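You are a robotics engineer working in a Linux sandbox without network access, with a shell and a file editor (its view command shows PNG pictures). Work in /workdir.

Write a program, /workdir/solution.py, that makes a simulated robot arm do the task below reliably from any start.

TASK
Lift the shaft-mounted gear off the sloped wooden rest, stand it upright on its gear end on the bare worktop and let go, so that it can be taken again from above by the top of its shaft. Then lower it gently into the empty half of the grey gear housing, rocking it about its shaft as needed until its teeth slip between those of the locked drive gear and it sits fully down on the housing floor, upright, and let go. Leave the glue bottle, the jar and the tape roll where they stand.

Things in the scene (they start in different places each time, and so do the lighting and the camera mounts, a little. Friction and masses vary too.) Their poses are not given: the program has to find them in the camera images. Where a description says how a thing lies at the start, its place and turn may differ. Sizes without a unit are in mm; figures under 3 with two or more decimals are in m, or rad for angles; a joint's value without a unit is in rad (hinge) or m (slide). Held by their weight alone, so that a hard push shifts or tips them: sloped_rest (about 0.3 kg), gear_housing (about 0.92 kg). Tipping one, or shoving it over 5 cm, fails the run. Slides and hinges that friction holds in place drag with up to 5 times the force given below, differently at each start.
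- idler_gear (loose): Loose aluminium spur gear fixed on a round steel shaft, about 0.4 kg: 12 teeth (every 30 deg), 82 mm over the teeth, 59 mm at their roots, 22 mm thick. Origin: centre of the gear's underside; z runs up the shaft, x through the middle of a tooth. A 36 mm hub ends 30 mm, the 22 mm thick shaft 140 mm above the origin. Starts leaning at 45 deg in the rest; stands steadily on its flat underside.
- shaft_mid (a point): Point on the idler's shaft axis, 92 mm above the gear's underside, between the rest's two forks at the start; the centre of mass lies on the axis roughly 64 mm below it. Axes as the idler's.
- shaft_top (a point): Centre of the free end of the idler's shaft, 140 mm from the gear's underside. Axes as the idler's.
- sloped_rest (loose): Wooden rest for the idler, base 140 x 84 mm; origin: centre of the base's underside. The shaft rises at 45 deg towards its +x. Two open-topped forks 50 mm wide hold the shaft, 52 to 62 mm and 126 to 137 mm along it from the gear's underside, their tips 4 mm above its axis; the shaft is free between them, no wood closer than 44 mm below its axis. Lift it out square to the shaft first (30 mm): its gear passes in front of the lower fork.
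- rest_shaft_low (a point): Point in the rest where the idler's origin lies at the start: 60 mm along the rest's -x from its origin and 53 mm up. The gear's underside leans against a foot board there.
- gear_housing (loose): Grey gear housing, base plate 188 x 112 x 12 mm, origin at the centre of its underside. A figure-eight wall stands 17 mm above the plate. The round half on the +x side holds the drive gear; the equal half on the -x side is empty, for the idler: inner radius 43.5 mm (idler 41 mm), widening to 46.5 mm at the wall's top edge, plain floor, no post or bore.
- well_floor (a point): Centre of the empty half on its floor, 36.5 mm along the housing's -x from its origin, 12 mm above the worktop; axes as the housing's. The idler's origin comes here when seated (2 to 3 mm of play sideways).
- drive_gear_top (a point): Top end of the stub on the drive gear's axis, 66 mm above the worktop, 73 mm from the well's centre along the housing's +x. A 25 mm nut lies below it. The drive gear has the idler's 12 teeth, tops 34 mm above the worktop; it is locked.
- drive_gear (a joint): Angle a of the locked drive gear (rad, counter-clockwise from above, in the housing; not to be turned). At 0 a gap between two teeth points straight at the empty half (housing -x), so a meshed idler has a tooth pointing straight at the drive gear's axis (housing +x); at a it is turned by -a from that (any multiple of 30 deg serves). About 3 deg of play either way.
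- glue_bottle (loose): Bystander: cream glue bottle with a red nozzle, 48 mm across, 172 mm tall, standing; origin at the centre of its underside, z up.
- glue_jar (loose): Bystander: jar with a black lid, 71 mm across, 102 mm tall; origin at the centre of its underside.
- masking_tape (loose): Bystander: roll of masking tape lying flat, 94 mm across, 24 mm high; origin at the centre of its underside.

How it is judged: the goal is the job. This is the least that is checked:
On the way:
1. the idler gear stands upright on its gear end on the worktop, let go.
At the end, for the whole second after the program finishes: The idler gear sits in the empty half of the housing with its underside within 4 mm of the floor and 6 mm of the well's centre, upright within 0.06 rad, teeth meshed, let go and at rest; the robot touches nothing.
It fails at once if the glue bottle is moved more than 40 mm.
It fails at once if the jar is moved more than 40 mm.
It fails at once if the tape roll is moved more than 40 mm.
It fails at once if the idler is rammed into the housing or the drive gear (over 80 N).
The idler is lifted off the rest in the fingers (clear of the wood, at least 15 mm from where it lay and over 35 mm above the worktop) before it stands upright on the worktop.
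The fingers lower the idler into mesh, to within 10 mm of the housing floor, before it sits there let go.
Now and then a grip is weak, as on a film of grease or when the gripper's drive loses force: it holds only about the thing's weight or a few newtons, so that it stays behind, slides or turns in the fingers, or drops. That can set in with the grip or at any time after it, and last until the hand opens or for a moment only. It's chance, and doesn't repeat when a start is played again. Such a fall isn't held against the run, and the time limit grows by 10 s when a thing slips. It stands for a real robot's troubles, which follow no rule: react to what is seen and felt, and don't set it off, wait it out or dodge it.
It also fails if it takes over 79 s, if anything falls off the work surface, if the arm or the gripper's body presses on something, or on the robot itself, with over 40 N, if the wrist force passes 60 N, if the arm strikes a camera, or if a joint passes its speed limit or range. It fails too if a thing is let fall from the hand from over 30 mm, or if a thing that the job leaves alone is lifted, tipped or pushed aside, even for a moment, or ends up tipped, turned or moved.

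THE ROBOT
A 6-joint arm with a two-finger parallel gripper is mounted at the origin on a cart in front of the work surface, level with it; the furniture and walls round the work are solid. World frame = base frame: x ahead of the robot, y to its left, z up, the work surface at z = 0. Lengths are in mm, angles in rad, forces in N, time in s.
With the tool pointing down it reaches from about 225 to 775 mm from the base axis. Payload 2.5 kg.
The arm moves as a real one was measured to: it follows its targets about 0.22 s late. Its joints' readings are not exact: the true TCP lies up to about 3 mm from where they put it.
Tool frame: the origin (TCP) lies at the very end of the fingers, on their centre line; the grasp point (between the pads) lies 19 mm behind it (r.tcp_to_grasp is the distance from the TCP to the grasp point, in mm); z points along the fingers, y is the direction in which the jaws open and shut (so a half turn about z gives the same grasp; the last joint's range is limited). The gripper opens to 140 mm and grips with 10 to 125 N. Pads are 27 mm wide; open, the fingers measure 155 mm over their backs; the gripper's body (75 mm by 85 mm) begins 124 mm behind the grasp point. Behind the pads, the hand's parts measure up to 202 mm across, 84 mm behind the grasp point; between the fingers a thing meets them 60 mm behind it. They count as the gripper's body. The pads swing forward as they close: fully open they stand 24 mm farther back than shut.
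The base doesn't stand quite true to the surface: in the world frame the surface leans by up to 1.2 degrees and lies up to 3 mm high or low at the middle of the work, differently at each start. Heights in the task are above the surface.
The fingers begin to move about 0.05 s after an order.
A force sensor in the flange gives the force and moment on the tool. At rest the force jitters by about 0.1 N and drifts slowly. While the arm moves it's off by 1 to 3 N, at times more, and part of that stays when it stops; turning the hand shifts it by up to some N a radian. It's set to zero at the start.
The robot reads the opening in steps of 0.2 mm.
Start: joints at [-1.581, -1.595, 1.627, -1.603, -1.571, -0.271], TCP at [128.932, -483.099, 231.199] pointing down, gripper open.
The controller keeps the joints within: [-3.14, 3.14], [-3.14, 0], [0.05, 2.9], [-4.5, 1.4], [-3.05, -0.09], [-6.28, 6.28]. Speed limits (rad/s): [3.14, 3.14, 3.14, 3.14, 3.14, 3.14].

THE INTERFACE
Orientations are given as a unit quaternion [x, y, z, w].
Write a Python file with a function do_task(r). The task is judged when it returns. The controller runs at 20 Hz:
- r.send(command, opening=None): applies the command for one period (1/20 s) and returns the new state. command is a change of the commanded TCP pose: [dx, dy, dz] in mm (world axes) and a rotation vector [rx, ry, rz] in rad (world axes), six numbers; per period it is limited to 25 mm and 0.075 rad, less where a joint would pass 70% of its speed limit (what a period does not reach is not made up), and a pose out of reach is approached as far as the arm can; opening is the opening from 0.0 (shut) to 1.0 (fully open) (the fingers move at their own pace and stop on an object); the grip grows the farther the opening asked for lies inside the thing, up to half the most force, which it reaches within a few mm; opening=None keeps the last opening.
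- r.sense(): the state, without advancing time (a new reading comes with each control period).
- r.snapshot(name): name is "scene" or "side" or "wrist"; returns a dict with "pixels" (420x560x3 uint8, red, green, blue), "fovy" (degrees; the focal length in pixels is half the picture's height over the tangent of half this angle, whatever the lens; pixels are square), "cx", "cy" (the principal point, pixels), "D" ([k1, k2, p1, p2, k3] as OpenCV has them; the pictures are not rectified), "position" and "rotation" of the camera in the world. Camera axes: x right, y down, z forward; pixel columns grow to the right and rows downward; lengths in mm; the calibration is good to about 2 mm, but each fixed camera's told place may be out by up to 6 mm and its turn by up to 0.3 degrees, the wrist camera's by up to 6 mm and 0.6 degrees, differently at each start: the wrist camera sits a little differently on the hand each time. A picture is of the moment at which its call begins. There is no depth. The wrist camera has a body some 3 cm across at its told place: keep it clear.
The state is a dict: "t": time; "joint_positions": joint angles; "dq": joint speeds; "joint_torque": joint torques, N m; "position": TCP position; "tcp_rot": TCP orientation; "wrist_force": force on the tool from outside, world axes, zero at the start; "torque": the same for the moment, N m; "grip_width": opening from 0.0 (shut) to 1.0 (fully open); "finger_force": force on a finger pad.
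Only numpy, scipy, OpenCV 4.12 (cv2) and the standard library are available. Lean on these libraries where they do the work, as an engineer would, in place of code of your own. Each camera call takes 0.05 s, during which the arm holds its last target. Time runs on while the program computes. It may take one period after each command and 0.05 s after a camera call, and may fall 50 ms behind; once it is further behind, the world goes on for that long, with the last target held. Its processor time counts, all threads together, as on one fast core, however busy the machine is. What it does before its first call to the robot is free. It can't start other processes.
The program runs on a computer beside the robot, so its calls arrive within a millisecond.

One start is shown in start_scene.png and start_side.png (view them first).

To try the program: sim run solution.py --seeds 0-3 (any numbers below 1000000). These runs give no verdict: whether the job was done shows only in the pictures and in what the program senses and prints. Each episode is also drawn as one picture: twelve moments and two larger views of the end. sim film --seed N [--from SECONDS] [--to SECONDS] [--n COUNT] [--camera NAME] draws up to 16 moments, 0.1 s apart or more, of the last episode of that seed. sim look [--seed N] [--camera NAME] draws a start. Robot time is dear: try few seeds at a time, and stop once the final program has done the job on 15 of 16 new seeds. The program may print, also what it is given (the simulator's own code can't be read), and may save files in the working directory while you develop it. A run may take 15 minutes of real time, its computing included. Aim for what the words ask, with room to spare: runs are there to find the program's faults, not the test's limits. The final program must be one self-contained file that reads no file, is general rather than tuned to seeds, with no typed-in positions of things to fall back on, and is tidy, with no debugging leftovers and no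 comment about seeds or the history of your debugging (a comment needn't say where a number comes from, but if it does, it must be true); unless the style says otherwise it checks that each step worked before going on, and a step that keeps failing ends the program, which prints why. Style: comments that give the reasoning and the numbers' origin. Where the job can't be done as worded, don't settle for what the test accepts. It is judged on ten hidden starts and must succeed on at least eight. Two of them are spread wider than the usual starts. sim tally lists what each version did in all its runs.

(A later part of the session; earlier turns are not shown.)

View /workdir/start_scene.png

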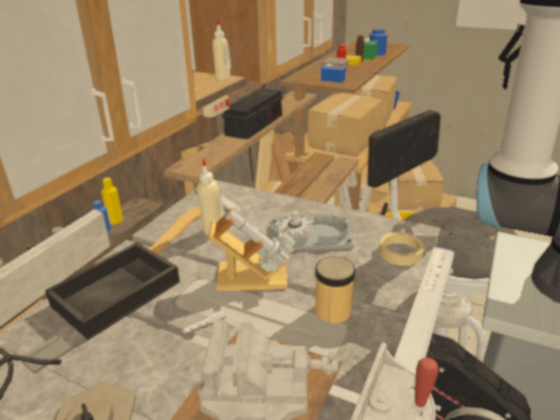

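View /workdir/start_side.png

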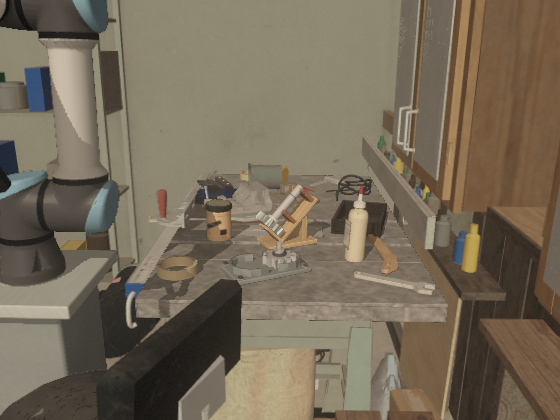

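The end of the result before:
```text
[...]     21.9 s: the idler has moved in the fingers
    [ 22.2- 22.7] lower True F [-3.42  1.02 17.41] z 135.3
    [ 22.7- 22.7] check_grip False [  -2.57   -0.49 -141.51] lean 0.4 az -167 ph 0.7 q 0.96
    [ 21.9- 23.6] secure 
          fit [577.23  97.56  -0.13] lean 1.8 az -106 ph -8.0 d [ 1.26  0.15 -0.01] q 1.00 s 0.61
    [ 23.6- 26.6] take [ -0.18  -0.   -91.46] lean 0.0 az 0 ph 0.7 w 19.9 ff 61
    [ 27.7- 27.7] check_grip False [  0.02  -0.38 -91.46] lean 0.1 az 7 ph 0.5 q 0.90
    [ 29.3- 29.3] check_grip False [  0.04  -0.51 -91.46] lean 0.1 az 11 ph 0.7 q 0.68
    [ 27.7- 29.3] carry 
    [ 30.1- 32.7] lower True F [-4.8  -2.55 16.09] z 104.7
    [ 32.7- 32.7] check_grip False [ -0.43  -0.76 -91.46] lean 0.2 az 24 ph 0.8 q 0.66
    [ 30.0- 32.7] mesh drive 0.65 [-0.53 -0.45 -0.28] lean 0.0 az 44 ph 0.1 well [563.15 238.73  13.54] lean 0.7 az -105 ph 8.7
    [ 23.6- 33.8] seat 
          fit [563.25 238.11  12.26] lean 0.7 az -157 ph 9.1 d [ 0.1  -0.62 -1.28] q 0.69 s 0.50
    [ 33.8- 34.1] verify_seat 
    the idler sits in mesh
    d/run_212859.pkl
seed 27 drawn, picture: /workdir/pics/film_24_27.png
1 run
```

```bash
cd /workdir && sim run solution.py --seeds 100-103
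```

```text
seed 100: ran (28.82 s, 0.67 s of it while the program computed)
  peaks (forces smoothed over 0.04 s; joint_speed as a share of its limit): {'wrist_N': 10.79, 'joint_speed': 0.59}
  printed:
    the idler sits in mesh
seed 101: ran (29.49 s, 0.89 s of it while the program computed)
  peaks (forces smoothed over 0.04 s; joint_speed as a share of its limit): {'wrist_N': 10.19, 'joint_speed': 0.59}
  printed:
    the idler sits in mesh
seed 102: ran (28.76 s, 0.86 s of it while the program computed)
  peaks (forces smoothed over 0.04 s; joint_speed as a share of its limit): {'wrist_N': 11.46, 'joint_speed': 0.59}
  printed:
    the idler sits in mesh
seed 103: ran (34.03 s, 0.68 s of it while the program computed)
  peaks (forces smoothed over 0.04 s; joint_speed as a share of its limit): {'wrist_N': 8.3, 'joint_speed': 0.59}
  printed:
    the idler sits in mesh
seed 100 drawn, picture: /workdir/pics/film_28_100.png
seed 101 drawn, picture: /workdir/pics/film_28_101.png
seed 102 drawn, picture: /workdir/pics/film_28_102.png
seed 103 drawn, picture: /workdir/pics/film_28_103.png
4 run
```

View /workdir/pics/film_28_100.png

View /workdir/pics/film_28_101.png

View /workdir/pics/film_28_102.png

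View /workdir/pics/film_28_103.png

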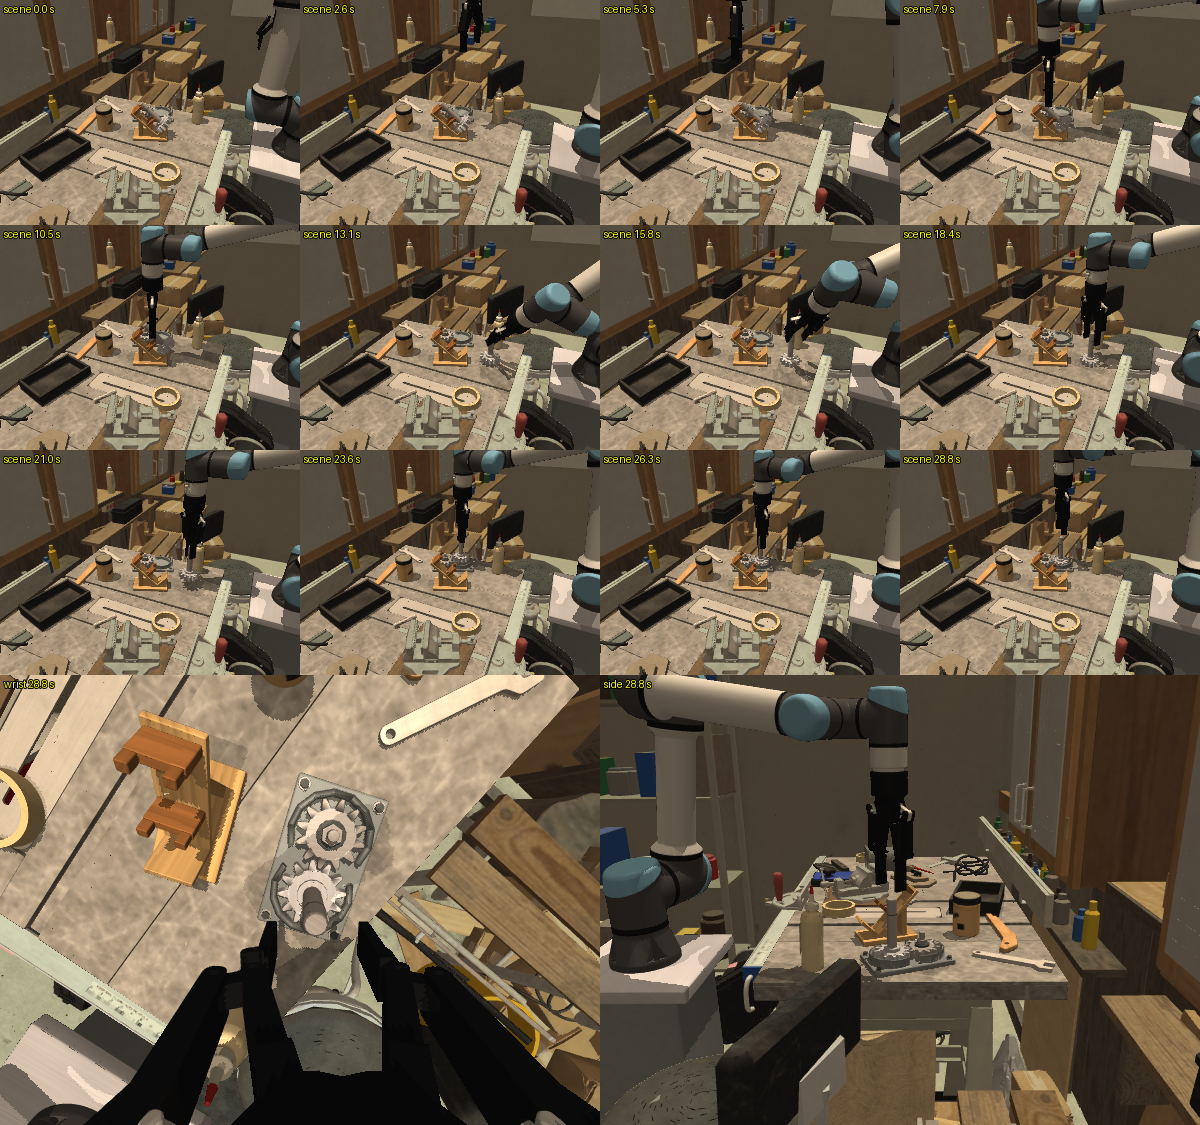

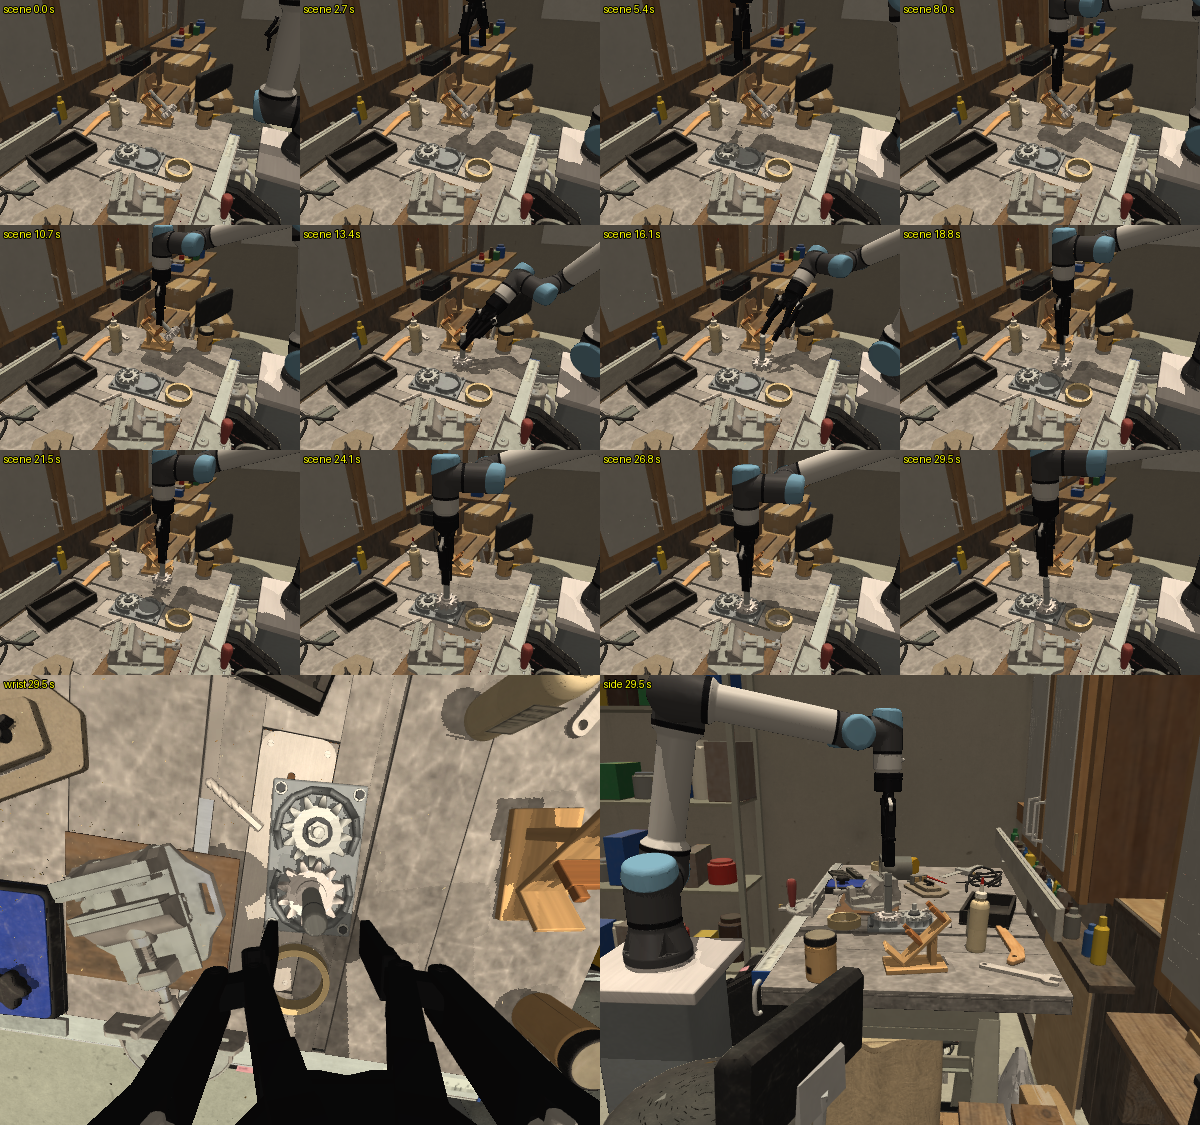

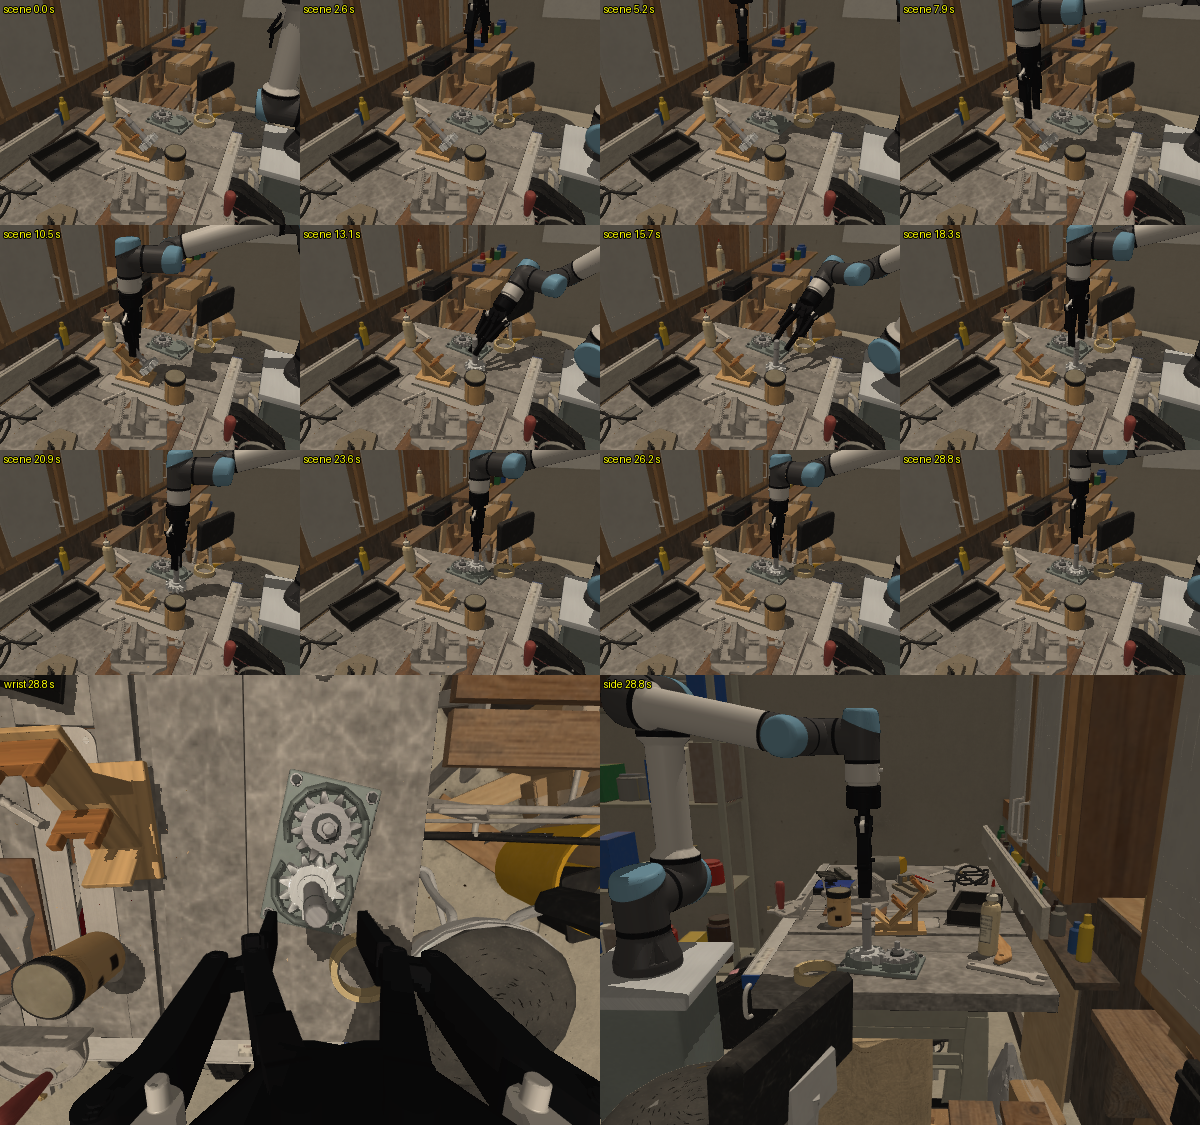

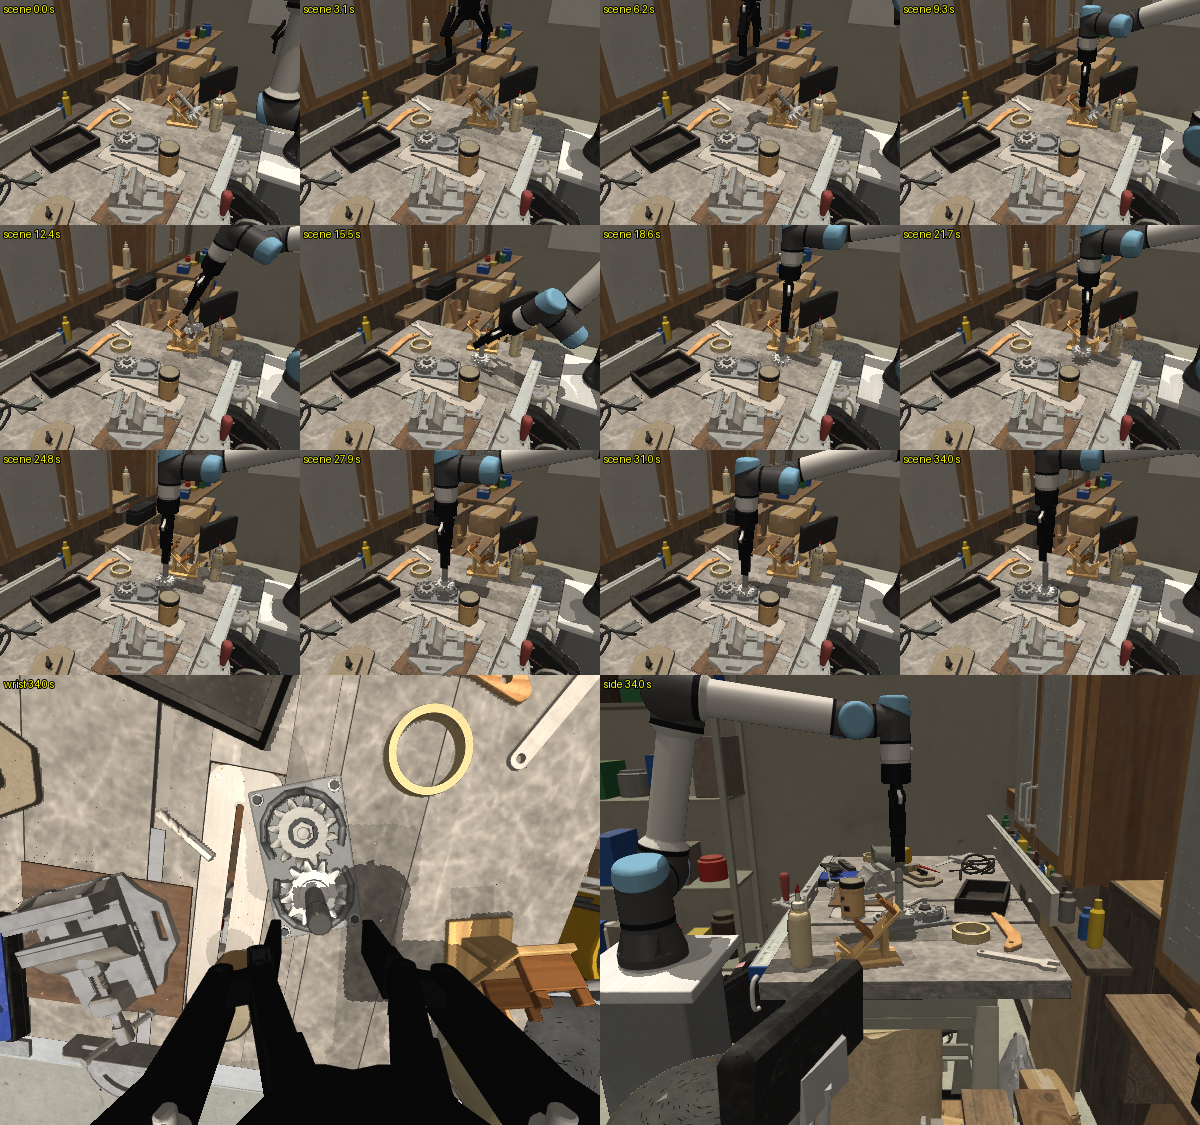

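```bash
cd /workdir && sim tally | tail -3; sim film --seed 103 --from 17 --to 33 --n 16 --camera wrist
```

```text
version 14, inj.py: 1 runs, on seeds 26; peak wrist force 8 N, highest fall 11 mm, largest shift of a thing to be left alone 1 mm
version 15, inj.py: 1 runs, on seeds 27; peak wrist force 16 N, highest fall 1 mm, largest shift of a thing to be left alone 1 mm
version 16, solution.py as it stands: 4 runs, on seeds 100-103; peak wrist force 12 N, highest fall 0 mm, largest shift of a thing to be left alone 1 mm
picture: /workdir/pics/part_0_103.png
```

View /workdir/pics/part_0_103.png

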